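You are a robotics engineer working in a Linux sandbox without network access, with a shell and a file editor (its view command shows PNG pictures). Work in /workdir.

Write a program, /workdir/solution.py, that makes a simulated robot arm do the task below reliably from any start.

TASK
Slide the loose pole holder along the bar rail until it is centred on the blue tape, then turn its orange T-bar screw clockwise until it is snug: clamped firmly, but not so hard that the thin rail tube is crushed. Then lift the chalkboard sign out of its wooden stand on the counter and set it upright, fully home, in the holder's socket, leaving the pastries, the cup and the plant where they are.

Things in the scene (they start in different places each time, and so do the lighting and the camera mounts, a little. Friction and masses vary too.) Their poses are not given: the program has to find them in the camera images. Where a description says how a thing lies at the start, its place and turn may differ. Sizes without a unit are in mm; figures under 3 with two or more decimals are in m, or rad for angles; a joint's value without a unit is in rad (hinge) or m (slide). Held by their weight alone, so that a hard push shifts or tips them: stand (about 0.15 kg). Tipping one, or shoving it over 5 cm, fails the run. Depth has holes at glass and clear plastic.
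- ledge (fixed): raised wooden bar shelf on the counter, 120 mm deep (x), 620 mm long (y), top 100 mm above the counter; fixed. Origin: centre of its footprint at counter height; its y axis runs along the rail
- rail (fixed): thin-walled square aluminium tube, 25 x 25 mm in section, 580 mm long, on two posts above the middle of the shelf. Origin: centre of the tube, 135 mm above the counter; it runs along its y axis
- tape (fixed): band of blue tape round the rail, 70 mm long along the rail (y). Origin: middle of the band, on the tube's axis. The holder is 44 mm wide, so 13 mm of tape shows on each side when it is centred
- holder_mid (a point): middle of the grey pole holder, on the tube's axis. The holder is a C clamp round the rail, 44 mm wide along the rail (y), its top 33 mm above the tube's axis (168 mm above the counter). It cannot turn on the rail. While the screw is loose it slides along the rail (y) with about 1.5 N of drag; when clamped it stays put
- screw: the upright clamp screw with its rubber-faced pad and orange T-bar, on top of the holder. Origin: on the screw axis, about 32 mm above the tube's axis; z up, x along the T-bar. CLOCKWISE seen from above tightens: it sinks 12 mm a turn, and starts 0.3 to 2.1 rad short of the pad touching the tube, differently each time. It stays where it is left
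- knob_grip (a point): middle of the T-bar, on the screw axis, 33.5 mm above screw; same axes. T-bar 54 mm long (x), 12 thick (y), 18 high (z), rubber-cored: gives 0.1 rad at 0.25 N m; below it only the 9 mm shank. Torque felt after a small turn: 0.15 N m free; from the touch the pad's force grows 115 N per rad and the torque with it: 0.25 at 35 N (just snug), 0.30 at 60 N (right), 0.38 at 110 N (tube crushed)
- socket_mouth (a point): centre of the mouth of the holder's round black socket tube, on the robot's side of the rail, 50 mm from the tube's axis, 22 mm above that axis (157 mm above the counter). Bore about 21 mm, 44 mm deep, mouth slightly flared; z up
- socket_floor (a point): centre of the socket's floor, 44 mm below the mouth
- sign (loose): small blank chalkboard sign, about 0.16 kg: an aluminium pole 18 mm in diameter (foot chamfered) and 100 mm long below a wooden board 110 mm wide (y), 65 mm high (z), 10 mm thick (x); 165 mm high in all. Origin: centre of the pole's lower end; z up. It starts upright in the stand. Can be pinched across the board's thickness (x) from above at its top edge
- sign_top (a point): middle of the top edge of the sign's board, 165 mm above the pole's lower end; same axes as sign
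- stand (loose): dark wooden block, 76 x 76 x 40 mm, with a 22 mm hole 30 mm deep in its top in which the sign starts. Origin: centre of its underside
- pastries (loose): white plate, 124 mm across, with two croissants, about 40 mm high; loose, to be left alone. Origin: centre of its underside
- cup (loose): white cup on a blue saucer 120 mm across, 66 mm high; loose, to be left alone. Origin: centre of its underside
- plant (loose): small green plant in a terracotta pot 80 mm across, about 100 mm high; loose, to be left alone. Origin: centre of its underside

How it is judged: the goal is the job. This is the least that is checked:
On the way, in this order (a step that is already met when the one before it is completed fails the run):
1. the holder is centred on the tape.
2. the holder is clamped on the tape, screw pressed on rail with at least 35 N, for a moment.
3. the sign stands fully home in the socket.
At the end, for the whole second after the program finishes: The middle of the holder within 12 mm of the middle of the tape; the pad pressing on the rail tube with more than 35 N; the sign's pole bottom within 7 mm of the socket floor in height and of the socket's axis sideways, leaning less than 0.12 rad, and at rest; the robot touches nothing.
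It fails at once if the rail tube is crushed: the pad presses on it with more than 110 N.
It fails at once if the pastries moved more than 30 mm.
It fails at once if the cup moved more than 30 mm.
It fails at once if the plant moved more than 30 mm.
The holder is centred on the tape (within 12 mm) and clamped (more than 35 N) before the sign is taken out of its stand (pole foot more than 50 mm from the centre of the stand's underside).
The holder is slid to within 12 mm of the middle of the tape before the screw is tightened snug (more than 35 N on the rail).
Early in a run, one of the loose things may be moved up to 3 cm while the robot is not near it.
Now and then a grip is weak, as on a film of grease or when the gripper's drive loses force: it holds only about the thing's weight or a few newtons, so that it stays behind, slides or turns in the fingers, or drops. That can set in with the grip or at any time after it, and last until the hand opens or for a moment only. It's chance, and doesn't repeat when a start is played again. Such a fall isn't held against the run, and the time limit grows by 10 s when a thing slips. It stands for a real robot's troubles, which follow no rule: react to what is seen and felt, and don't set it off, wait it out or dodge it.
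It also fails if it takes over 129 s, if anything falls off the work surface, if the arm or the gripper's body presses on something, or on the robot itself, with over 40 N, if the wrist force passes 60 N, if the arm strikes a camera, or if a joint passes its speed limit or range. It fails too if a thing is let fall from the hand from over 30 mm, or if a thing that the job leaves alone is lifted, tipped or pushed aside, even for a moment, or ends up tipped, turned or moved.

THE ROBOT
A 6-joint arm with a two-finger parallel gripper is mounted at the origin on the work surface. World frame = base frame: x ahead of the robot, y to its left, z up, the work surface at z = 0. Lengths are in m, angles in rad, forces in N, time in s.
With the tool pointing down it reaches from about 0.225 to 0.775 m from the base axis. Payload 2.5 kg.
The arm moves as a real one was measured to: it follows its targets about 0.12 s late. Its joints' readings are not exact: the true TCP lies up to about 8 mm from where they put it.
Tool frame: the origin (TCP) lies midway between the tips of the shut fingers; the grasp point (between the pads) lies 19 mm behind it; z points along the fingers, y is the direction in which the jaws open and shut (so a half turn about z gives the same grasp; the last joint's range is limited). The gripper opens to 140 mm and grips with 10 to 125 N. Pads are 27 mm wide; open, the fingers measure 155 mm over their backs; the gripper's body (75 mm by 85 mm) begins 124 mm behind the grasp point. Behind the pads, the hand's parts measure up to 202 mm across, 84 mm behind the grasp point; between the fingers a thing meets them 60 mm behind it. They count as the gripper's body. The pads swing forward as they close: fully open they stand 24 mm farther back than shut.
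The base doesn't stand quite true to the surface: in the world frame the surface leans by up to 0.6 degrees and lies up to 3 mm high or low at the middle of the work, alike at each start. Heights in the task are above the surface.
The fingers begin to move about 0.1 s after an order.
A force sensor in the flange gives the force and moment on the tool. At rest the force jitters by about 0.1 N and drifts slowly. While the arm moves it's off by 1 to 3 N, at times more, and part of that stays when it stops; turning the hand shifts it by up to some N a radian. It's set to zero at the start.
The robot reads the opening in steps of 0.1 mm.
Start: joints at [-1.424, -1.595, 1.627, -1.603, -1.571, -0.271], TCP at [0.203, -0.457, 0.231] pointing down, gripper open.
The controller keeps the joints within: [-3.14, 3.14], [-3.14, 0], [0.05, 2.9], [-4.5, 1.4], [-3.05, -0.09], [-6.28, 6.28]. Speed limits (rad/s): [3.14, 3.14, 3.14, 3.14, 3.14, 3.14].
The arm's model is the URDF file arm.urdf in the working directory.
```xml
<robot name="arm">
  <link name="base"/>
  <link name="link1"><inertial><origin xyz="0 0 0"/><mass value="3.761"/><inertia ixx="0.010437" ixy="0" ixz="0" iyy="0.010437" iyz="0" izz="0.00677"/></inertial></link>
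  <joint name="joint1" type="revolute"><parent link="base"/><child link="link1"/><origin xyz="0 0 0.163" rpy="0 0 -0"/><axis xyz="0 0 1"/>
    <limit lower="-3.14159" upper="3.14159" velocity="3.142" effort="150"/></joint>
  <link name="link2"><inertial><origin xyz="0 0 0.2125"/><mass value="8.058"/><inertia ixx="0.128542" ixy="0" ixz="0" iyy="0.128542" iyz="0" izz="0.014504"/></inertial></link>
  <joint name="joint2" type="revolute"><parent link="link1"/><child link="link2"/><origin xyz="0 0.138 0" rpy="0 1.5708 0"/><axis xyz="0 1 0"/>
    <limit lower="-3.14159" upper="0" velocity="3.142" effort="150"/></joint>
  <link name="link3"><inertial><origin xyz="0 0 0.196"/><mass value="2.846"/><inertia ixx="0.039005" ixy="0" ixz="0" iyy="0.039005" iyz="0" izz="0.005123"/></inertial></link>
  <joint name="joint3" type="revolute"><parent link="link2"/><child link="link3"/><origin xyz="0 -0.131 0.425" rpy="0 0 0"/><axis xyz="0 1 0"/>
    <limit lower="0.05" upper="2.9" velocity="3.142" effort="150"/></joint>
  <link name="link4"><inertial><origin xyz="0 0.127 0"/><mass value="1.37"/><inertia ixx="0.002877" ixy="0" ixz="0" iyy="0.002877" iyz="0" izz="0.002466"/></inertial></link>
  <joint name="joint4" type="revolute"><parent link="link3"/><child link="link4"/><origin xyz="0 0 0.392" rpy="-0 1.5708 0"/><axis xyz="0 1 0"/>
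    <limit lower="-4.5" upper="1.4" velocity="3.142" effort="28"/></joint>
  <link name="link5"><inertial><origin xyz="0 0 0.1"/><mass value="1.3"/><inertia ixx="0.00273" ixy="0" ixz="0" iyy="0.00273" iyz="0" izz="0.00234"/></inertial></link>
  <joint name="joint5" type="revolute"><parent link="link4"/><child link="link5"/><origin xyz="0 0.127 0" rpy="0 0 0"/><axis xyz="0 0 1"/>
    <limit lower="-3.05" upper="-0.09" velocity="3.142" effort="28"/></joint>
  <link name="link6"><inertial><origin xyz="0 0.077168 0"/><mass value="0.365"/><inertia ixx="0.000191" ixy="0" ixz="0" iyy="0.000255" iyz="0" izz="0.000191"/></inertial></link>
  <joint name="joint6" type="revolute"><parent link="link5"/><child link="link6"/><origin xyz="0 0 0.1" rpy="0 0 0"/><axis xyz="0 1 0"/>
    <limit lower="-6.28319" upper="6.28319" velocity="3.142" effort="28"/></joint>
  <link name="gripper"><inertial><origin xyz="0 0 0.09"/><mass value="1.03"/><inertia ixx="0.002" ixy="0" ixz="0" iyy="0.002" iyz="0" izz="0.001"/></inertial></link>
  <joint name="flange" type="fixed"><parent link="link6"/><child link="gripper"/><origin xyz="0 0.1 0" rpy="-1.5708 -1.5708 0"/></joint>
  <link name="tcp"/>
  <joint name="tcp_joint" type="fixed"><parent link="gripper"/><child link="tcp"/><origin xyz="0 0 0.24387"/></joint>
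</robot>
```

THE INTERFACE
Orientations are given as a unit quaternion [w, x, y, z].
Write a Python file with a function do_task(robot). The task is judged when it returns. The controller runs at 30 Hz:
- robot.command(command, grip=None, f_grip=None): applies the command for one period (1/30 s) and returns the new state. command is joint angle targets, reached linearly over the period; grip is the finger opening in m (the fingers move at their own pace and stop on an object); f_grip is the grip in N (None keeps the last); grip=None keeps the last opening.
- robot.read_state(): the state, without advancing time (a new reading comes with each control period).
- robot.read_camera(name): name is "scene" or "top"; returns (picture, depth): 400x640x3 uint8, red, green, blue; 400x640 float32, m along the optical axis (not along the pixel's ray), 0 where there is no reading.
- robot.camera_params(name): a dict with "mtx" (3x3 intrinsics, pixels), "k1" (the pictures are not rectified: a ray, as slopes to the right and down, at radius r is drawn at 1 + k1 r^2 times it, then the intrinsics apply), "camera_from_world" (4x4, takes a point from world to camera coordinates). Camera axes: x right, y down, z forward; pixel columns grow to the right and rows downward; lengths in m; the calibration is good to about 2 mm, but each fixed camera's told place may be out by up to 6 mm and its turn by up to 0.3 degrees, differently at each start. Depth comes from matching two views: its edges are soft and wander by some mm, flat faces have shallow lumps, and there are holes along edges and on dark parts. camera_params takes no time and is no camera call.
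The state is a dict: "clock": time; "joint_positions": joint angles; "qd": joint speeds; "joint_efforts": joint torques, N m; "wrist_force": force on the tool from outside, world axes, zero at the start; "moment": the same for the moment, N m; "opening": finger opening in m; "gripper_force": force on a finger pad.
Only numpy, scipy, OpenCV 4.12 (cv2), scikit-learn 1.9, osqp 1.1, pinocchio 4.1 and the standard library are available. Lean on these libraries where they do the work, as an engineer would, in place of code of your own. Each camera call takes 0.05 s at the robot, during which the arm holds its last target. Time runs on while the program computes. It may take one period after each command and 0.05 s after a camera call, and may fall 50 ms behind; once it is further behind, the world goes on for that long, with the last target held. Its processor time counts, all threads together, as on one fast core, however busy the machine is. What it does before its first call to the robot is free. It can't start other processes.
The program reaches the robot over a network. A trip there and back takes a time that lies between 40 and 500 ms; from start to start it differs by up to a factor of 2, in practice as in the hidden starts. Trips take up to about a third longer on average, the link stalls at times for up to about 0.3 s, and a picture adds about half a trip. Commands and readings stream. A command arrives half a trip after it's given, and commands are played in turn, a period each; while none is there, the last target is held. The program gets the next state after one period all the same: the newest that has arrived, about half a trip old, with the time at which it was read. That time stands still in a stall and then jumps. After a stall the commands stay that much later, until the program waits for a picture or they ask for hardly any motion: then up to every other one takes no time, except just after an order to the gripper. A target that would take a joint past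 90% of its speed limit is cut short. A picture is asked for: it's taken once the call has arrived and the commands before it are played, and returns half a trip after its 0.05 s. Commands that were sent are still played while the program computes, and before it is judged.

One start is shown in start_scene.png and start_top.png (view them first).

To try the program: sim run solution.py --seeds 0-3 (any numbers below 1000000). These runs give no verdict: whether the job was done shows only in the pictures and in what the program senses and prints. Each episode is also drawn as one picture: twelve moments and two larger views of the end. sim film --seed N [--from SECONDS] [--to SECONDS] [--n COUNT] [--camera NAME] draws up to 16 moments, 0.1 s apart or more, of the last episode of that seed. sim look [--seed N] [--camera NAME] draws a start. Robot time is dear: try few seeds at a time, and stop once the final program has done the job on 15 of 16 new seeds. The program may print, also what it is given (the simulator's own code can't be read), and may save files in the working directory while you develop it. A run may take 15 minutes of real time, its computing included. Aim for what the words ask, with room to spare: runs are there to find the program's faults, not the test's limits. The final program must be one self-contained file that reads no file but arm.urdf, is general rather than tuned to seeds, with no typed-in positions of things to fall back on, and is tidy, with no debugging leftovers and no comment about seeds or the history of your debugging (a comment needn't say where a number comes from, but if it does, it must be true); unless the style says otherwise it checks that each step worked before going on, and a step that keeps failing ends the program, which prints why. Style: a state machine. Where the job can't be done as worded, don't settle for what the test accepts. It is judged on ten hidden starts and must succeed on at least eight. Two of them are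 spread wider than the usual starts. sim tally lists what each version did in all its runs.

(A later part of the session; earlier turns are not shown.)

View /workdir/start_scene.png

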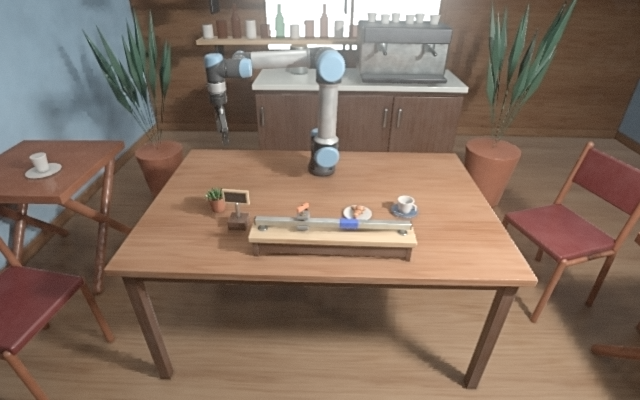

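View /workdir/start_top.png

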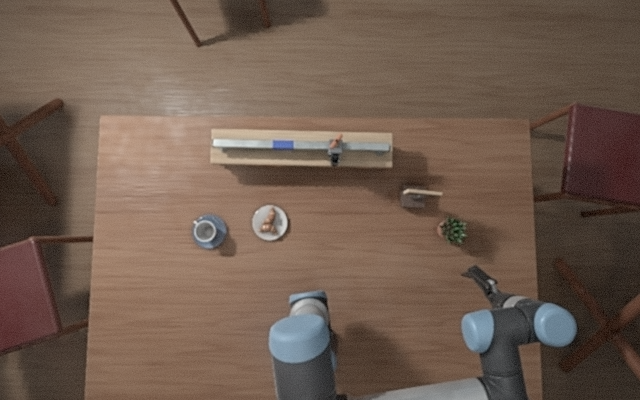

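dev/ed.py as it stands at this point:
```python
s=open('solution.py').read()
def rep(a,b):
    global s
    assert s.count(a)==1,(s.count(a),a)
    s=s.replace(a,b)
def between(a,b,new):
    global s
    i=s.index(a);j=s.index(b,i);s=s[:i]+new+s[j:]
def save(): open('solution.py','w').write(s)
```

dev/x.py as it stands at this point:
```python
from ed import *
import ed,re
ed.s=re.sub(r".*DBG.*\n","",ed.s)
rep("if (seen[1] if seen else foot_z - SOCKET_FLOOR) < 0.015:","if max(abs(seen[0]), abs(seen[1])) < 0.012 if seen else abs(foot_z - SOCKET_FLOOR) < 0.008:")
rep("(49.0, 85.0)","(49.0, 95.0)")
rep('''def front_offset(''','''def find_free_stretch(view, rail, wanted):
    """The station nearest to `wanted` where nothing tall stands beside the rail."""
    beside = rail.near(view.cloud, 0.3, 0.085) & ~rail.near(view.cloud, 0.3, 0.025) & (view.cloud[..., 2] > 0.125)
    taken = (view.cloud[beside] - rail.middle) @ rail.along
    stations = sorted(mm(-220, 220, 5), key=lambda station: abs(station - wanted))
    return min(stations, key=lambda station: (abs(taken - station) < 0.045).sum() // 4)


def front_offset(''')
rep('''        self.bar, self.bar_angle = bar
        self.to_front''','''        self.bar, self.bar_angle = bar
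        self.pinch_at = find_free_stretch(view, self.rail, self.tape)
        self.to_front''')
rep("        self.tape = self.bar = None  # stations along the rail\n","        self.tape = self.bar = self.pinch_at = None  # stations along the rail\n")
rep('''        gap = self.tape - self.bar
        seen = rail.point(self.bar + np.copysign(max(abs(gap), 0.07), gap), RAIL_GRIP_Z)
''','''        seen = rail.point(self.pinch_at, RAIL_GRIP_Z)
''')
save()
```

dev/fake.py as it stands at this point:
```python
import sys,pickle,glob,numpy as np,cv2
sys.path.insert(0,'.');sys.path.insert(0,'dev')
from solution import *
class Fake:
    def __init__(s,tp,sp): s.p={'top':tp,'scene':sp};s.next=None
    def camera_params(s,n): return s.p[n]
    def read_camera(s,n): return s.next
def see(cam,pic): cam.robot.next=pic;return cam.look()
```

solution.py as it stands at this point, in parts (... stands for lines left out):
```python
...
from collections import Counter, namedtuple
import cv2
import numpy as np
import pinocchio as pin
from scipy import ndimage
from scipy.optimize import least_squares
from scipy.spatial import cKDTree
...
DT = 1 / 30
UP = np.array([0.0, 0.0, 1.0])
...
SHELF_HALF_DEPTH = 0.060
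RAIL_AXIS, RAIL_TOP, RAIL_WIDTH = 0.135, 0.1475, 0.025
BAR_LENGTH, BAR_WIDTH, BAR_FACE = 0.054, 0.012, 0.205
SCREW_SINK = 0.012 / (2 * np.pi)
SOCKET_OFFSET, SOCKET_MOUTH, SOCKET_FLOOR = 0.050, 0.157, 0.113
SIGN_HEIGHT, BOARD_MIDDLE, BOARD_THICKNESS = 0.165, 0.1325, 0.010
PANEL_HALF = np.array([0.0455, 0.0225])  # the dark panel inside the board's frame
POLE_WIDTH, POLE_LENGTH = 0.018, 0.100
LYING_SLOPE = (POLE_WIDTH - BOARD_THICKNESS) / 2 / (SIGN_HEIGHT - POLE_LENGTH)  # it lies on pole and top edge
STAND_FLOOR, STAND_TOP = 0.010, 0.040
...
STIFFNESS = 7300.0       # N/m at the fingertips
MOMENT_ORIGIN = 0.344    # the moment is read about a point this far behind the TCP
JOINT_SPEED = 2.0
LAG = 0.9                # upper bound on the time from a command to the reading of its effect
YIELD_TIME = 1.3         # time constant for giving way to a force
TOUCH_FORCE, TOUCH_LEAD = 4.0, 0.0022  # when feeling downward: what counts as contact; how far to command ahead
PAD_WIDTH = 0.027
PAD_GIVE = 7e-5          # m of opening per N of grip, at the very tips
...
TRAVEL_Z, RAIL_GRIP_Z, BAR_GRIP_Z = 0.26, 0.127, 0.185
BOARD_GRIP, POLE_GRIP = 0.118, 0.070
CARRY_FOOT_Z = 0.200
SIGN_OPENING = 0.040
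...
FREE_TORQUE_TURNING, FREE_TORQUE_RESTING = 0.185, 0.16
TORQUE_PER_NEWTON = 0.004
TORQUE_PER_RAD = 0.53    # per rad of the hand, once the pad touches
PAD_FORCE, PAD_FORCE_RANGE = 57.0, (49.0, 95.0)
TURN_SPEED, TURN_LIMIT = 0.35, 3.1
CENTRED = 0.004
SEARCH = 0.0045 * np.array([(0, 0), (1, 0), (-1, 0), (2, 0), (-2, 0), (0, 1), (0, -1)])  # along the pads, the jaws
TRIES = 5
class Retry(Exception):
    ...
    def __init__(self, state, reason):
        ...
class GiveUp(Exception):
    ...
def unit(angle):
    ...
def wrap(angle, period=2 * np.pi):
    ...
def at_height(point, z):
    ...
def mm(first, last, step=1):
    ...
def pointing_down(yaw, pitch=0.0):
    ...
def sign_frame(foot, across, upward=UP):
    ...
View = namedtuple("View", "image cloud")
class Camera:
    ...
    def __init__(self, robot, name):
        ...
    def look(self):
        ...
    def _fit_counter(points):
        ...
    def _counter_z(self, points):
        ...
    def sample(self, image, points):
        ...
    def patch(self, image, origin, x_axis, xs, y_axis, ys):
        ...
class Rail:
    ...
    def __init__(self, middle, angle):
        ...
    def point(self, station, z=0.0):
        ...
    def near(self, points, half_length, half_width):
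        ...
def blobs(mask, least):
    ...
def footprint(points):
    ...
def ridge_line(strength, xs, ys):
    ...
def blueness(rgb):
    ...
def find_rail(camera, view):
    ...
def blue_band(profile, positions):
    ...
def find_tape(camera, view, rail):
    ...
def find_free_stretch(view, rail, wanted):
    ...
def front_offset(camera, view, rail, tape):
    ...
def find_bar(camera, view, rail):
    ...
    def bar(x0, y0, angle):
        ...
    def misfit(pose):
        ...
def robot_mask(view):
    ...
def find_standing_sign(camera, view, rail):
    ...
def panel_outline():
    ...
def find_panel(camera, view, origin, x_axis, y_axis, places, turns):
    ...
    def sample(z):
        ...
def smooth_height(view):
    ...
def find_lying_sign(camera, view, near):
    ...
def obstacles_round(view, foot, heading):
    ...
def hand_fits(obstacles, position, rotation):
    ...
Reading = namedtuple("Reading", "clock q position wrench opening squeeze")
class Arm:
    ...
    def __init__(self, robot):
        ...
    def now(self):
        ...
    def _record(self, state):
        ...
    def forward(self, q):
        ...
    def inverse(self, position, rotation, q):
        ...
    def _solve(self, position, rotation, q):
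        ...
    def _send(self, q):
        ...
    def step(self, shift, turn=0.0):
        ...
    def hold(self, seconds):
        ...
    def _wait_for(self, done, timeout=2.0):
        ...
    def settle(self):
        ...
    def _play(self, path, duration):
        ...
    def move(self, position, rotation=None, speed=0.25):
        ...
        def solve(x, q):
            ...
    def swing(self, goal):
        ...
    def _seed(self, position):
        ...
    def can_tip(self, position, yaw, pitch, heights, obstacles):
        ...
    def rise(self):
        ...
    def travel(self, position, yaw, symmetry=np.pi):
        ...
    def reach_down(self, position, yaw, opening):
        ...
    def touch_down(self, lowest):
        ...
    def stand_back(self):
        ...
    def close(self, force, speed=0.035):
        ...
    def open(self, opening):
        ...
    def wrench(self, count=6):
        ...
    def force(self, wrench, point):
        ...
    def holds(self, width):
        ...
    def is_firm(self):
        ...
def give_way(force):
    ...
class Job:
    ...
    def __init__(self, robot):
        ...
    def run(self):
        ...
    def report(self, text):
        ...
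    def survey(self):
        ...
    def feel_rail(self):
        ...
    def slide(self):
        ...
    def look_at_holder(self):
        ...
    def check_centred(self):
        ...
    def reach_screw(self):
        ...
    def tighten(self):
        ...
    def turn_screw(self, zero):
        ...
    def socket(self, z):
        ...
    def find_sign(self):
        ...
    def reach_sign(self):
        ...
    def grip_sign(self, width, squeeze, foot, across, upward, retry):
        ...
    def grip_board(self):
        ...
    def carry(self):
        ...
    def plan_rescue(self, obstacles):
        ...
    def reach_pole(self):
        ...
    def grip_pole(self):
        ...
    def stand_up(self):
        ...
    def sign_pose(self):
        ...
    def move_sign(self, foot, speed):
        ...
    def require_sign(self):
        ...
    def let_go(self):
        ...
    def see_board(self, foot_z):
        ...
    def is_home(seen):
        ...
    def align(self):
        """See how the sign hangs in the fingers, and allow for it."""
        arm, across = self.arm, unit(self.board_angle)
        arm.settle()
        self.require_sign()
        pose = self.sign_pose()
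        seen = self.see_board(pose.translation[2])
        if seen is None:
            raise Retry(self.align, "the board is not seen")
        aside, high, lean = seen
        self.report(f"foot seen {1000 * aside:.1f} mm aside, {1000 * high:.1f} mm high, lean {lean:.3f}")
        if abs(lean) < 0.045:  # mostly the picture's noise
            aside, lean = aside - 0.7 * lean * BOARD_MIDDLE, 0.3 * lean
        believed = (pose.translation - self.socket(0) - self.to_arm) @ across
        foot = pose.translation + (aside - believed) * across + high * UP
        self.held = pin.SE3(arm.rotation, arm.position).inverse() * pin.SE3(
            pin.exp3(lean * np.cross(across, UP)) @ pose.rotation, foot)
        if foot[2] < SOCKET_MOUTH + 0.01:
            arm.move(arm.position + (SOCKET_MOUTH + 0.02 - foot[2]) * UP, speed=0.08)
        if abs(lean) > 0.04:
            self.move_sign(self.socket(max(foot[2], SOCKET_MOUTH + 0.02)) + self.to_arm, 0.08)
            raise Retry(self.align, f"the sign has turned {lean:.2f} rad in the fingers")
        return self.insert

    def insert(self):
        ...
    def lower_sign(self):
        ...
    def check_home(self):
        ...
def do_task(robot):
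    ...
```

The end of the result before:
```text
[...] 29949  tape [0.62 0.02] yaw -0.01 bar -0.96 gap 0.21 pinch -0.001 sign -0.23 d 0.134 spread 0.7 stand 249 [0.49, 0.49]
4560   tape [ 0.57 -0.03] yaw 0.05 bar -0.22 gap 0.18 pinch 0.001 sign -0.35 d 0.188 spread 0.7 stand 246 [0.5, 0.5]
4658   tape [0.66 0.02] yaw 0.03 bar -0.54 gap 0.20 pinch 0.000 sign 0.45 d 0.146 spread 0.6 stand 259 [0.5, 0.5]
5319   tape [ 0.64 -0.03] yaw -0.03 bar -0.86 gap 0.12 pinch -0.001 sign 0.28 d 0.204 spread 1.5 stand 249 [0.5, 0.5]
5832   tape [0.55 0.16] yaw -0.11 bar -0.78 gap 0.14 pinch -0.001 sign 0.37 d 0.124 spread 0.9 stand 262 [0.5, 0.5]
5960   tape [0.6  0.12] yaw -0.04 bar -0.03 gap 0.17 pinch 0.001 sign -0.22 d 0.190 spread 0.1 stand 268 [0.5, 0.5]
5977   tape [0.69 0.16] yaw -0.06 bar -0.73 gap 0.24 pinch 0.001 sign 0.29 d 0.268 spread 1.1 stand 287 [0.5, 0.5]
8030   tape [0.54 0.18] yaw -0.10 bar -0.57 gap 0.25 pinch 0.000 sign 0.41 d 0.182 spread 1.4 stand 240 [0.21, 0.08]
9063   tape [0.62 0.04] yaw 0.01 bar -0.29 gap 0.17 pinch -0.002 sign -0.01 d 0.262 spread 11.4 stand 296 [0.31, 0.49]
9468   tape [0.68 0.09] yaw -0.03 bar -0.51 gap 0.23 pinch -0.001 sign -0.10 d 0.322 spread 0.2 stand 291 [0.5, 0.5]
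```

```bash
cd /workdir; cat > dev/x.py <<'E'
from ed import *
rep('''        seen = self.see_board(pose.translation[2])
        if seen is None:
            raise Retry(self.align, "the board is not seen")
''','''        seen = self.see_board(pose.translation[2]) or self.see_board(pose.translation[2])
        if seen is None:
            self.report("the board is felt but not seen; going on by touch")
            return self.insert
''')
save()
E
python3 dev/x.py; python3 - <<'E'
import sys;sys.path.insert(0,'dev')
from fake import *
d=pickle.load(open('data/r_9063.pkl','rb'));T=Camera(Fake(d['top'],d['scene']),'top');tp=[p[2] for p in d['pics'] if p[0]=='top'];rail=find_rail(T,see(T,tp[0]))
R=[]
for p in tp[:3]:
    v=see(T,p);s=find_standing_sign(T,v,rail);print(s);r_=mm(-80,80)
    q=T.patch(v.image,s[0]+UP*.175,unit(s[1]),r_,unit(s[1]+np.pi/2),r_);q[75:86:10,25:136:5]=(255,0,0);R.append(q)
cv2.imwrite('dev/t.png',cv2.resize(np.hstack(R)[...,::-1].clip(0,255).astype(np.uint8),None,fx=2.5,fy=2.5))
E
cat solution.py; awk 'length>120' solution.py
```

View /workdir/dev/t.png

```text
(array([ 0.36134108, -0.25528659,  0.        ]), np.float64(1.56776570370871))
(array([ 0.36143304, -0.2438403 ,  0.        ]), np.float64(1.569506909717994))
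(array([ 0.36137439, -0.25467543,  0.        ]), np.float64(1.5673594044160726))
"""Centre the pole holder on the tape, clamp it, and stand the sign in its socket.

The cameras give the layout. Touch ties the arm to it: the rail is pinched to find it crosswise,
the T-bar to find it lengthwise. Readings arrive late, so every motion into contact is commanded
only a bounded distance ahead of the newest reading.
"""
from collections import Counter, namedtuple

import cv2
import numpy as np
import pinocchio as pin
from scipy import ndimage
from scipy.optimize import least_squares
from scipy.spatial import cKDTree

cv2.setNumThreads(1)

DT = 1 / 30
UP = np.array([0.0, 0.0, 1.0])

# The things (heights are above the counter).
SHELF_HALF_DEPTH = 0.060
RAIL_AXIS, RAIL_TOP, RAIL_WIDTH = 0.135, 0.1475, 0.025
BAR_LENGTH, BAR_WIDTH, BAR_FACE = 0.054, 0.012, 0.205
SCREW_SINK = 0.012 / (2 * np.pi)
SOCKET_OFFSET, SOCKET_MOUTH, SOCKET_FLOOR = 0.050, 0.157, 0.113
SIGN_HEIGHT, BOARD_MIDDLE, BOARD_THICKNESS = 0.165, 0.1325, 0.010
PANEL_HALF = np.array([0.0455, 0.0225])  # the dark panel inside the board's frame
POLE_WIDTH, POLE_LENGTH = 0.018, 0.100
LYING_SLOPE = (POLE_WIDTH - BOARD_THICKNESS) / 2 / (SIGN_HEIGHT - POLE_LENGTH)  # it lies on pole and top edge
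STAND_FLOOR, STAND_TOP = 0.010, 0.040

# The arm.
STIFFNESS = 7300.0       # N/m at the fingertips
MOMENT_ORIGIN = 0.344    # the moment is read about a point this far behind the TCP
JOINT_SPEED = 2.0
LAG = 0.9                # upper bound on the time from a command to the reading of its effect
YIELD_TIME = 1.3         # time constant for giving way to a force
TOUCH_FORCE, TOUCH_LEAD = 4.0, 0.0022  # when feeling downward: what counts as contact; how far to command ahead
PAD_WIDTH = 0.027
PAD_GIVE = 7e-5          # m of opening per N of grip, at the very tips

# Heights of the fingertips: above the counter, and for the sign above its foot.
TRAVEL_Z, RAIL_GRIP_Z, BAR_GRIP_Z = 0.26, 0.127, 0.185
BOARD_GRIP, POLE_GRIP = 0.118, 0.070
CARRY_FOOT_Z = 0.200
SIGN_OPENING = 0.040

# The screw, as felt at the wrist. Half the sum of the tightening and the loosening torque is the
# pad's force times SCREW_SINK; measured that way, the pad presses with 1 N for each 0.004 N m.
FREE_TORQUE_TURNING, FREE_TORQUE_RESTING = 0.185, 0.16
TORQUE_PER_NEWTON = 0.004
TORQUE_PER_RAD = 0.53    # per rad of the hand, once the pad touches
PAD_FORCE, PAD_FORCE_RANGE = 57.0, (49.0, 95.0)
TURN_SPEED, TURN_LIMIT = 0.35, 3.1

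CENTRED = 0.004
SEARCH = 0.0045 * np.array([(0, 0), (1, 0), (-1, 0), (2, 0), (-2, 0), (0, 1), (0, -1)])  # along the pads, the jaws
TRIES = 5


class Retry(Exception):
    """A step did not work; carry on from the state named."""

    def __init__(self, state, reason):
        super().__init__(reason)
        self.state = state


class GiveUp(Exception):
    """The job cannot be finished."""


def unit(angle):
    return np.array([np.cos(angle), np.sin(angle), 0.0])


def wrap(angle, period=2 * np.pi):
    return (angle + period / 2) % period - period / 2


def at_height(point, z):
    return np.array([point[0], point[1], z])


def mm(first, last, step=1):
    return np.arange(first, last + 0.5, step) / 1000


def pointing_down(yaw, pitch=0.0):
    """Tool orientation: pads' faces along `yaw`, fingers down but tipped that way by `pitch`."""
    return np.column_stack([unit(yaw), unit(yaw - np.pi / 2), -UP]) @ pin.exp3(np.array([0, pitch, 0.0]))


def sign_frame(foot, across, upward=UP):
    """Pose of the sign from its foot and the directions of its board's width and of its pole."""
    return pin.SE3(np.column_stack([np.cross(across, upward), across, upward]), foot)


# ---------------------------------------------------------------------------------------- seeing

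View = namedtuple("View", "image cloud")


class Camera:
    """A fixed camera. Its points have z measured from the counter as this camera sees it."""

    def __init__(self, robot, name):
        self.robot, self.name = robot, name
        params = robot.camera_params(name)
        self.focal, self.centre = np.diag(params["mtx"])[:2], np.array(params["mtx"])[:2, 2]
        self.k1 = params["k1"]
        pose = np.array(params["camera_from_world"])
        self.rotation = pose[:3, :3]
        self.eye = -self.rotation.T @ pose[:3, 3]
        grid = np.mgrid[:400, :640][::-1].reshape(2, -1).T.astype(float)
        slopes = cv2.undistortPoints(grid[:, None], np.array(params["mtx"]), np.array([self.k1, 0, 0, 0]))
        self.rays = np.dstack([slopes.reshape(400, 640, 2), np.ones((400, 640))]) @ self.rotation
        self.counter = None

    def look(self):
        image, depth = self.robot.read_camera(self.name)
        cloud = self.eye + self.rays * np.where(depth > 0, depth, np.nan)[..., None]
        if self.counter is None:
            self.counter = self._fit_counter(cloud[::2, ::2].reshape(-1, 3))
        cloud[..., 2] -= self._counter_z(cloud)
        return View(image.astype(np.float32), cloud)

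    @staticmethod
    def _fit_counter(points):
        points = points[(abs(points[:, 2]) < 0.03) & (np.hypot(points[:, 0], points[:, 1]) < 0.85)]
        design = np.c_[points[:, :2], np.ones(len(points))]
        keep = np.ones(len(points), bool)
        for tolerance in (0.012, 0.008, 0.006, 0.006):
            plane = np.linalg.lstsq(design[keep], points[keep, 2], rcond=None)[0]
            keep = abs(design @ plane - points[:, 2]) < tolerance
        return plane

    def _counter_z(self, points):
        return points[..., :2] @ self.counter[:2] + self.counter[2]

    def sample(self, image, points):
        """The image's values where a 2-D array of points is drawn."""
        local = (points + self._counter_z(points)[..., None] * UP - self.eye) @ self.rotation.T
        slopes = local[..., :2] / local[..., 2:]
        slopes *= 1 + self.k1 * (slopes ** 2).sum(-1, keepdims=True)
        pixels = (slopes * self.focal + self.centre).astype(np.float32)
        return cv2.remap(image, pixels, None, cv2.INTER_CUBIC)

    def patch(self, image, origin, x_axis, xs, y_axis, ys):
        """The image rectified on a plane, indexed [y, x]."""
        return self.sample(image, origin + xs[None, :, None] * x_axis + ys[:, None, None] * y_axis)


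class Rail:
    """The rail's line on the counter. `out` points across it, away from the robot."""

    def __init__(self, middle, angle):
        self.middle = at_height(middle, 0)
        self.angle = angle if middle[:2] @ unit(angle - np.pi / 2)[:2] > 0 else wrap(angle + np.pi)
        self.along, self.out = unit(self.angle), unit(self.angle - np.pi / 2)

    def point(self, station, z=0.0):
        return self.middle + station * self.along + z * UP

    def near(self, points, half_length, half_width):
        offset = points - self.middle
        return (abs(offset @ self.along) < half_length) & (abs(offset @ self.out) < half_width)


def blobs(mask, least):
    """The mask's connected parts with at least `least` pixels, largest first."""
    labels, _ = ndimage.label(mask, np.ones((3, 3)))
    sizes = np.bincount(labels.ravel())
    return [labels == k for k in np.argsort(-sizes) if k and sizes[k] >= least]


def footprint(points):
    """Middle, direction and (length, width) of the rectangle that points fill, seen from above."""
    spread, axes = np.linalg.eigh(np.cov(points[:, :2].T))
    return at_height(points.mean(0), 0), np.arctan2(axes[1, 1], axes[0, 1]), np.sqrt(12 * abs(spread[::-1]))


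def ridge_line(strength, xs, ys):
    """Offset and slope of the ridge that runs along x in a patch."""
    weight = np.clip(strength, 0, None) ** 2 + 1e-12
    crest = ys @ weight / weight.sum(0)
    return least_squares(lambda k: k[0] + k[1] * xs - crest, [0, 0], loss="cauchy", f_scale=0.0007).x


def blueness(rgb):
    return (rgb[..., 2] - rgb[..., 0]) / (rgb.sum(-1) + 10)


def find_rail(camera, view):
    """The ledge from depth, the rail on it from depth, then its line from its grey on the wood."""
    height = view.cloud[..., 2]
    for blob in blobs((height > 0.085) & (height < 0.22), 2000):
        shelf = blob & (height < 0.115)
        if shelf.sum() < 1500:
            continue
        middle, angle, size = footprint(view.cloud[shelf])
        if not 0.5 < size[0] < 0.8:
            continue
        rail = Rail(middle, angle)
        for half_width in (0.04, 0.025, 0.02):
            top = rail.near(view.cloud, 0.3, half_width) & (abs(height - RAIL_TOP) < 0.012)
            rail = Rail(*footprint(view.cloud[top])[:2])
        xs, ys = mm(-220, 220, 4), mm(-26, 26)
        grey = blueness(camera.patch(view.image, rail.point(0, RAIL_TOP - 0.0025), rail.along, xs, rail.out, ys))
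        offset, slope = ridge_line(grey - (grey[:3].mean(0) + grey[-3:].mean(0)) / 2, xs, ys)
        return Rail(rail.middle + offset * rail.out, rail.angle - slope)
    return None


def blue_band(profile, positions):
    """Middle and length of the blue stretch of a colour profile taken in 1 mm steps."""
    blue = blueness(profile)
    blue -= np.percentile(blue, 25)
    if blue.max() < 0.06:
        return 0.0, 0.0
    share = np.clip((blue / blue.max() - 0.3) / 0.4, 0, 1)
    return share @ positions / share.sum(), share.sum() / 1000


def find_tape(camera, view, rail):
    """Station of the tape's middle."""
    xs = mm(-280, 280)
    strip = camera.patch(view.image, rail.point(0, RAIL_TOP), rail.along, xs, rail.out, mm(-6, 6))
    station, length = blue_band(strip.mean(0), xs)
    return station if 0.05 < length < 0.085 else None


def find_free_stretch(view, rail, wanted):
    """The station nearest to `wanted` where nothing tall stands beside the rail."""
    beside = rail.near(view.cloud, 0.3, 0.085) & ~rail.near(view.cloud, 0.3, 0.025) & (view.cloud[..., 2] > 0.125)
    taken = (view.cloud[beside] - rail.middle) @ rail.along
    stations = sorted(mm(-220, 220, 5), key=lambda station: abs(station - wanted))
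    return min(stations, key=lambda station: (abs(taken - station) < 0.045).sum() // 4)


def front_offset(camera, view, rail, tape):
    """How far from its place in the top view the front camera sees the tape."""
    xs, zs = mm(-70, 70), mm(-60, 60)
    middle = rail.point(tape, RAIL_AXIS)
    sight = camera.eye - middle
    half_height = RAIL_WIDTH / 2 * (1 + sight[2] / (sight @ rail.out))
    column = camera.patch(view.image, middle, rail.along, mm(-18, 18), UP, zs).mean(1)
    fading = np.clip(-np.gradient(column[:, 2] - column[:, 0]), 0, None) ** 2 * (zs > 0) + 1e-12
    upper_edge = fading @ zs / fading.sum() - 0.002  # the lower edge may be in shade; colour bleeds by 2 mm
    rise = (upper_edge - half_height) * UP
    face = camera.patch(view.image, middle + rise + RAIL_WIDTH / 2 * rail.out, rail.along, xs, UP, mm(-4, 4))
    shift, length = blue_band(face.mean(0), xs)
    return shift * rail.along + rise if 0.05 < length < 0.085 else None


def find_bar(camera, view, rail):
    """Station and direction of the T-bar."""
    height = view.cloud[..., 2]
    top = rail.near(view.cloud, 0.29, 0.035) & (height > 0.186) & (height < 0.225)
    if top.sum() < 10:
        return None
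    station = np.median((view.cloud[top] - rail.middle) @ rail.along)
    span = mm(-34, 34, 2)
    patch = camera.patch(view.image, rail.point(station, BAR_FACE), rail.along, span, -rail.out, span)
    x, y = np.meshgrid(span, span)
    disc = np.hypot(x, y) < 0.034
    x, y, orange = x[disc], y[disc], (patch[..., 0] - patch[..., 1])[disc]

    def bar(x0, y0, angle):
        local = (x - x0 + 1j * (y - y0)) * np.exp(-1j * angle)
        return np.exp(-0.5 * (local.imag / 0.0065) ** 2) / (1 + np.exp((abs(local.real) - 0.026) / 0.003))

    def misfit(pose):
        design = np.c_[bar(*pose), np.ones_like(x), x, y]
        return design @ np.linalg.lstsq(design, orange, rcond=None)[0] - orange

    start = max(np.arange(0, np.pi, 0.2), key=lambda angle: bar(0, 0, angle) @ orange)
    x0, y0, angle = least_squares(misfit, [0, 0, start], x_scale=[0.001, 0.001, 0.05], max_nfev=15).x
    if abs(x0) > 0.012 or abs(y0) > 0.012:
        return None
    return station + x0, rail.angle + angle


def robot_mask(view):
    """Pixels of the robot while it stands back, with the soft depth edge round it."""
    at_base = np.hypot(view.cloud[..., 0], view.cloud[..., 1]) < 0.235
    return at_base | ndimage.binary_dilation(view.cloud[..., 2] > 0.235, iterations=4)


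def find_standing_sign(camera, view, rail):
    """Place and direction of the board's top edge while the sign is in its stand."""
    height = view.cloud[..., 2]
    high = (height > 0.135) & (height < 0.2) & ~rail.near(view.cloud, 0.3, 0.068) & ~robot_mask(view)
    for blob in blobs(ndimage.binary_dilation(high), 40):
        if (blob & high).sum() < 20:
            continue
        middle, angle, size = footprint(view.cloud[blob & high])
        on_stand = (abs(height - STAND_TOP) < 0.01) & (np.linalg.norm((view.cloud - middle)[..., :2], axis=-1) < 0.05)
        if not (0.07 < size[0] < 0.15 and size[1] < 0.035 and on_stand.sum() > 60):
            continue
        wood = 2 * view.image[..., 1] - view.image[..., 2] - 0.3 * view.image[..., 0]
        xs, ys = mm(-70, 70), mm(-16, 16)
        inner, shifts = abs(xs) < 0.045, np.arange(-7, 8)
        for _ in range(2):
            along, across = unit(angle), unit(angle + np.pi / 2)
            patch = camera.patch(wood, middle + (STAND_FLOOR + SIGN_HEIGHT) * UP, along, xs, across, ys)
            ridge = patch[8:-8] - np.maximum(patch[:-16], patch[16:])
            offset, slope = ridge_line(ridge[:, inner], xs[inner], ys[8:-8])
            rise = ndimage.gaussian_filter1d(patch[14:19].mean(0), 1.5, order=1)
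            shift = shifts[np.argmax(rise[15 + shifts] - rise[125 + shifts])] / 1000
            middle, angle = middle + offset * across + shift * along, angle + slope
        return middle, angle
    return None


def panel_outline():
    """Points on the panel's edge and their outward normals, as x + iy, away from fingers and pole."""
    half_x, half_y = PANEL_HALF
    points = [sx * x + 1j * sy * half_y for sx in (-1, 1) for sy in (-1, 1) for x in (0.024, 0.031, 0.038)]
    normals = [1j * np.sign(p.imag) for p in points]
    for sx in (-1, 1):
        points += [sx * half_x + 1j * y for y in (-0.015, -0.0075, 0, 0.0075, 0.015)]
        normals += [sx] * 5
    return np.array(points), np.array(normals)


def find_panel(camera, view, origin, x_axis, y_axis, places, turns):
    """Offset (x, y) and turn of the board's dark panel within a plane, searched from places x + iy."""
    points, normals = panel_outline()
    brightness = np.log(view.image.mean(-1) + 25)

    def sample(z):
        return camera.sample(brightness, origin + z.real[..., None] * x_axis + z.imag[..., None] * y_axis)

    reach = int(1000 * abs(places).max()) + 60
    span = mm(-reach, reach)
< truncated lines 341-720 >
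... is not None:
            unexplained = self.let_go_at - self.to_arm - self.rail.point(self.bar)
            self.to_arm = self.to_arm + (unexplained @ self.rail.along) * self.rail.along
        error = self.bar - self.tape
        if abs(error) > CENTRED:
            raise Retry(self.slide, f"the holder is {1000 * error:.1f} mm off the tape's middle")
        self.report(f"holder centred, {1000 * error:.1f} mm off")
        return self.reach_screw

    def reach_screw(self):
        self.arm.reach_down(self.rail.point(self.bar, BAR_GRIP_Z) + self.to_arm, self.bar_angle, 0.035)
        return self.tighten

    def tighten(self):
        """Turn the screw up to the torque wanted, then weigh that torque by letting go."""
        arm = self.arm
        zero = arm.wrench()
        arm.close(40, speed=0.06)
        firm = arm.holds(BAR_WIDTH) and self.turn_screw(zero)
        arm.hold(0.3)
        loaded = arm.wrench(9)
        arm.open(0.035)
        arm.hold(0.4)
        load = loaded - arm.wrench(9)
        if not firm:
            raise Retry(self.tighten, "the grip on the T-bar did not hold")
        pad_force = (load[5] - FREE_TORQUE_RESTING) / TORQUE_PER_NEWTON
        if pad_force < PAD_FORCE_RANGE[0]:
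            raise Retry(self.tighten, f"the pad presses with only about {pad_force:.0f} N")
        if pad_force > PAD_FORCE_RANGE[1]:
            raise GiveUp(f"the screw is too tight, about {pad_force:.0f} N")
        self.report(f"clamped after {self.turned:.2f} rad: {load[5]:.3f} N m, about {pad_force:.0f} N")
        axis = arm.position + arm.force(load, arm.position) / STIFFNESS
        self.to_arm = at_height(axis, 0) - self.rail.point(self.bar)
        return self.find_sign

    def turn_screw(self, zero):
        """Turn clockwise, never beyond where the newest torque says the target lies.

        The sensor's zero wanders as the hand turns; it is followed while the screw runs free.
        Returns whether the grip held.
        """
        arm = self.arm
        target = FREE_TORQUE_RESTING + PAD_FORCE * TORQUE_PER_NEWTON
        first, start, opening, torque_zero = len(arm.readings), arm.q[5], arm.now.opening, zero[5]
        still_since = arm.now.clock
        while arm.now.clock < still_since + LAG:
            if abs(arm.now.opening - opening) > 0.001 or not arm.is_firm():
                return False
            if self.turned > TURN_LIMIT:
                raise GiveUp("the screw turns without clamping")
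            past = arm.readings[first - 1:]
            behind = arm.now.q[5] - np.array([reading.q[5] for reading in past])
            torques = np.array([reading.wrench[5] for reading in past])
            earlier, latest = torques[(behind > 0.12) & (behind < 0.24)], torques[behind < 0.08]
            if len(earlier) > 3 and abs(latest.mean() - earlier.mean()) < 0.02:
                free_zero = earlier.mean() - FREE_TORQUE_TURNING
                if abs(free_zero - torque_zero) < 0.05 + 0.05 * (arm.now.q[5] - start):
                    torque_zero = free_zero
            wrench = arm.wrench(4)
            goal = np.mean([reading.q[5] for reading in past[-4:]]) + (target - wrench[5] + torque_zero) / TORQUE_PER_RAD
            turn = np.clip(goal - arm.q[5], 0, TURN_SPEED * DT)
            if goal - arm.q[5] > 0.025 or turn == TURN_SPEED * DT:
                still_since = arm.now.clock
            arm.step(give_way(arm.force(wrench - zero, arm.position)) - turn * SCREW_SINK * UP, turn)
            self.turned += turn
        return True

    # The sign.

    def socket(self, z):
        """A point on the socket's axis, as the top view has it."""
        return self.rail.point(self.bar, z) - SOCKET_OFFSET * self.rail.out

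    def find_sign(self):
        clamped_at = self.bar
        view = self.look_at_holder()
        if abs(self.bar - self.tape) > 2 * CENTRED:
            raise GiveUp(f"the holder is clamped {1000 * (self.bar - self.tape):.1f} mm off the tape's middle")
        self.bar = clamped_at
        standing = find_standing_sign(self.top, view, self.rail)
        if standing:
            self.sign = standing
            return self.reach_sign
        if self.held is not None:
            if self.is_home(self.see_board(SOCKET_FLOOR)):
                return self.check_home
            lying = find_lying_sign(self.top, view, (self.sign[0] + self.socket(0)) / 2)
            if lying:
                self.sign = lying
                self.plan_rescue(obstacles_round(view, *lying))
                return self.reach_pole
        raise Retry(self.find_sign, "the sign is seen neither in its stand nor flat on the counter")

    def reach_sign(self):
        place, angle = self.sign
        self.arm.reach_down(at_height(place + self.to_arm, STAND_FLOOR + BOARD_GRIP), angle, SIGN_OPENING)
        return self.grip_board

    def grip_sign(self, width, squeeze, foot, across, upward, retry):
        arm = self.arm
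        arm.close(squeeze)
        found, firm = arm.holds(width), arm.is_firm()
        if not (found and firm):
            arm.open(SIGN_OPENING)
            raise Retry(retry, "the grip is weak") if found else Retry(self.find_sign, "the sign is not in the hand")
        self.held = pin.SE3(arm.rotation, arm.position).inverse() * sign_frame(foot, across, upward)
        self.squeeze, self.misses = squeeze, 0

    def grip_board(self):
        foot = self.arm.position - BOARD_GRIP * UP
        self.grip_sign(BOARD_THICKNESS, 25, foot, unit(self.sign[1]), UP, self.grip_board)
        self.board_angle = self.rail.angle
        return self.carry

    def carry(self):
        arm = self.arm
        arm.move(arm.position + (CARRY_FOOT_Z - self.sign_pose().translation[2]) * UP, speed=0.15)
        self.require_sign()
        self.move_sign(self.socket(CARRY_FOOT_Z) + self.to_arm, 0.25)
        return self.align

    # A fallen sign is taken by its pole, with the hand tilted so that it can be stood up again.

    def plan_rescue(self, obstacles):
        foot, heading = self.sign
        grip = foot + POLE_GRIP * unit(heading)
        heights = [CARRY_FOOT_Z + POLE_GRIP, SOCKET_FLOOR + POLE_GRIP]
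        for turn in (0, 0.4, -0.4, 0.8, -0.8):
            for tilt in (0.6, 0.45, 0.75, 0.3, 0.15):
                angle = self.rail.angle + turn
                if (self.arm.can_tip(grip, heading, -tilt, [TRAVEL_Z, 0.12, 0], obstacles)
                        and self.arm.can_tip(self.socket(0), angle - np.pi / 2, np.pi / 2 - tilt, heights, obstacles)
                        and hand_fits(obstacles, grip, pointing_down(heading, -tilt))):
                    self.rescue_tilt, self.board_angle = tilt, angle
                    return
        raise GiveUp("the sign has fallen where the hand cannot take it and stand it up")

    def reach_pole(self):
        arm = self.arm
        foot, heading = self.sign
        grip = foot + POLE_GRIP * unit(heading) + self.to_arm
        corner = PAD_WIDTH / 2 * np.sin(self.rescue_tilt)
        arm.opening = SIGN_OPENING
        arm.travel(at_height(grip, TRAVEL_Z), heading, 2 * np.pi)
        arm.move(arm.position, pointing_down(heading, -self.rescue_tilt))
        arm.move(at_height(grip, corner + 0.009), speed=0.2)
        arm.settle()
        touch = arm.touch_down(corner - 0.02)
        if touch is None:
            raise Retry(self.find_sign, "the counter is not felt")
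        arm.move(at_height(grip, touch + 0.0025))
        return self.grip_pole

    def grip_pole(self):
        arm, heading = self.arm, self.sign[1]
        counter = arm.position[2] - 0.0015 - PAD_WIDTH / 2 * np.sin(self.rescue_tilt)
        foot = at_height(arm.position - POLE_GRIP * unit(heading), counter + POLE_WIDTH / 2 + LYING_SLOPE * POLE_LENGTH)
        upward = np.cos(LYING_SLOPE) * unit(heading) - np.sin(LYING_SLOPE) * UP
        self.grip_sign(POLE_WIDTH, 50, foot, unit(heading + np.pi / 2), upward, self.grip_pole)
        return self.stand_up

    def stand_up(self):
        """Draw the sign out from under the shelf, lift it, and turn it upright over the socket."""
        arm, height = self.arm, CARRY_FOOT_Z + POLE_GRIP
        away = self.rail.out * np.sign((arm.position - self.rail.middle) @ self.rail.out)
        ends = [self.sign_pose() * np.array([0, y, z]) for y, z in ((0, 0), (-0.055, SIGN_HEIGHT), (0.055, SIGN_HEIGHT))]
        gap = min((end - self.to_arm - self.rail.middle) @ away for end in ends) - SHELF_HALF_DEPTH
        arm.move(arm.position + 0.025 * UP, speed=0.1)
        arm.move(arm.position + 0.025 * UP + np.clip(0.025 - gap, 0, 0.05) * away, speed=0.1)
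        arm.move(at_height(arm.position, height), speed=0.2)
        self.require_sign()
        arm.move(arm.position, pointing_down(self.sign[1]))
        arm.travel(self.socket(height) + self.to_arm, self.board_angle - np.pi / 2, 2 * np.pi)
        self.move_sign(self.socket(CARRY_FOOT_Z) + self.to_arm, 0.25)
        return self.align

    # Into the socket.

    def sign_pose(self):
        return pin.SE3(self.arm.rotation, self.arm.position) * self.held

    def move_sign(self, foot, speed):
        """Bring the held sign upright to a place."""
        across = unit(self.board_angle)
        if self.sign_pose().rotation[:, 1] @ across < 0:
            across = -across
        tool = sign_frame(foot, across) * self.held.inverse()
        self.arm.move(tool.translation, tool.rotation, speed)

    def require_sign(self):
        if self.arm.now.opening < BOARD_THICKNESS / 2:
            self.let_go()
            raise Retry(self.find_sign, "the sign has slipped out of the hand")

    def let_go(self):
        arm = self.arm
        arm.open(SIGN_OPENING)
        if self.sign_pose().translation[2] < CARRY_FOOT_Z - 0.01:
            arm.move(arm.position - 0.08 * arm.rotation[:, 2])

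    def see_board(self, foot_z):
        """From the front: how far aside and how high the foot is from the socket's axis at `foot_z`, and the lean."""
        origin = (self.socket(foot_z + BOARD_MIDDLE) + self.to_front
                  + BOARD_THICKNESS / 2 * unit(self.board_angle - np.pi / 2))
        places = (mm(-45, 45, 3)[None, :] + 1j * mm(-60, 60, 3)[:, None]).ravel()
        panel = find_panel(self.front, self.front.look(), origin, unit(self.board_angle), UP,
                           places, np.arange(-0.6, 0.61, 0.1))
        if panel is None:
            return None
        x, z, lean = panel
        return x + BOARD_MIDDLE * np.sin(lean), z + BOARD_MIDDLE * (1 - np.cos(lean)), lean

    @staticmethod
    def is_home(seen):
        return seen is not None and abs(seen[0]) < 0.01 and abs(seen[1]) < 0.007 and abs(seen[2]) < 0.1

    def align(self):
        """See how the sign hangs in the fingers, and allow for it."""
        arm, across = self.arm, unit(self.board_angle)
        arm.settle()
        self.require_sign()
        pose = self.sign_pose()
        seen = self.see_board(pose.translation[2]) or self.see_board(pose.translation[2])
        if seen is None:
            self.report("the board is felt but not seen; going on by touch")
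            return self.insert
        aside, high, lean = seen
        self.report(f"foot seen {1000 * aside:.1f} mm aside, {1000 * high:.1f} mm high, lean {lean:.3f}")
        if abs(lean) < 0.045:  # mostly the picture's noise
            aside, lean = aside - 0.7 * lean * BOARD_MIDDLE, 0.3 * lean
        believed = (pose.translation - self.socket(0) - self.to_arm) @ across
        foot = pose.translation + (aside - believed) * across + high * UP
        self.held = pin.SE3(arm.rotation, arm.position).inverse() * pin.SE3(
            pin.exp3(lean * np.cross(across, UP)) @ pose.rotation, foot)
        if foot[2] < SOCKET_MOUTH + 0.01:
            arm.move(arm.position + (SOCKET_MOUTH + 0.02 - foot[2]) * UP, speed=0.08)
        if abs(lean) > 0.04:
            self.move_sign(self.socket(max(foot[2], SOCKET_MOUTH + 0.02)) + self.to_arm, 0.08)
            raise Retry(self.align, f"the sign has turned {lean:.2f} rad in the fingers")
        return self.insert

    def insert(self):
        """Lower the pole into the socket; if it lands on the rim, try beside that spot."""
        arm = self.arm
        jaws = arm.rotation[:, 1]
        aside = SEARCH[self.misses] @ np.array([np.cross(UP, jaws), jaws])
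        self.move_sign(self.socket(SOCKET_MOUTH + 0.007) + self.to_arm + at_height(aside, 0), 0.08)
        arm.settle()
        foot_z = self.lower_sign()
        arm.move(at_height(arm.position, arm.now.position[2]))
        seen = self.see_board(SOCKET_FLOOR)
        if max(abs(seen[0]), abs(seen[1])) < 0.012 if seen else abs(foot_z - SOCKET_FLOOR) < 0.008:
            self.let_go()
            return self.check_home
        self.misses += 1
        if self.misses == len(SEARCH):
            raise GiveUp("the pole does not enter the socket")
        self.report("the pole did not go in; trying beside that spot")
        arm.grip_force = self.squeeze
        arm.move(arm.position + (SOCKET_MOUTH + 0.015 - foot_z) * UP, speed=0.05)
        return self.align

    def lower_sign(self):
        """Descend, giving way sideways, until the pole bears on something. Returns the foot's height."""
        arm = self.arm
        zero, foot = arm.wrench(), self.sign_pose().translation - arm.position
        mark, moving_at = np.inf, arm.now.clock
        while True:
            self.require_sign()
            foot_z = arm.now.position[2] + foot[2]
            force = arm.force(arm.wrench(2) - zero, arm.position + foot)
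            bearing = force[2] > TOUCH_FORCE
            if foot_z < mark - 0.0005:
                mark, moving_at = foot_z, arm.now.clock
            at_floor = foot_z < SOCKET_FLOOR + (0.006 if bearing else -0.01)
            if at_floor or arm.now.clock > moving_at + (1.5 if bearing else 3) * LAG:
                return foot_z
            lowest = foot_z - (TOUCH_LEAD / 2 if bearing else TOUCH_LEAD)
            if foot_z < SOCKET_MOUTH - 0.009 and not bearing:
                arm.grip_force = 10  # in the bore: a light grip lets the sign slide rather than jam
                lowest = min(lowest, max(foot_z - 0.008, SOCKET_FLOOR + 0.006))
            sink = np.clip(arm.position[2] + foot[2] - lowest, -0.01 * DT, 0.015 * DT)
            arm.step(at_height(give_way(force), -sink))

    def check_home(self):
        self.arm.settle()
        seen = self.see_board(SOCKET_FLOOR)
        if not self.is_home(seen):
            raise Retry(self.find_sign, "the sign is not seen upright and home")
        self.report(f"done: the sign stands in the socket, its foot seen {1000 * seen[0]:.1f} mm aside "
                    f"and {1000 * seen[1]:.1f} mm high, leaning {seen[2]:.3f} rad")
        return None


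def do_task(robot):
    Job(robot).run()
            goal = np.mean([reading.q[5] for reading in past[-4:]]) + (target - wrench[5] + torque_zero) / TORQUE_PER_RAD
        ends = [self.sign_pose() * np.array([0, y, z]) for y, z in ((0, 0), (-0.055, SIGN_HEIGHT), (0.055, SIGN_HEIGHT))]
```

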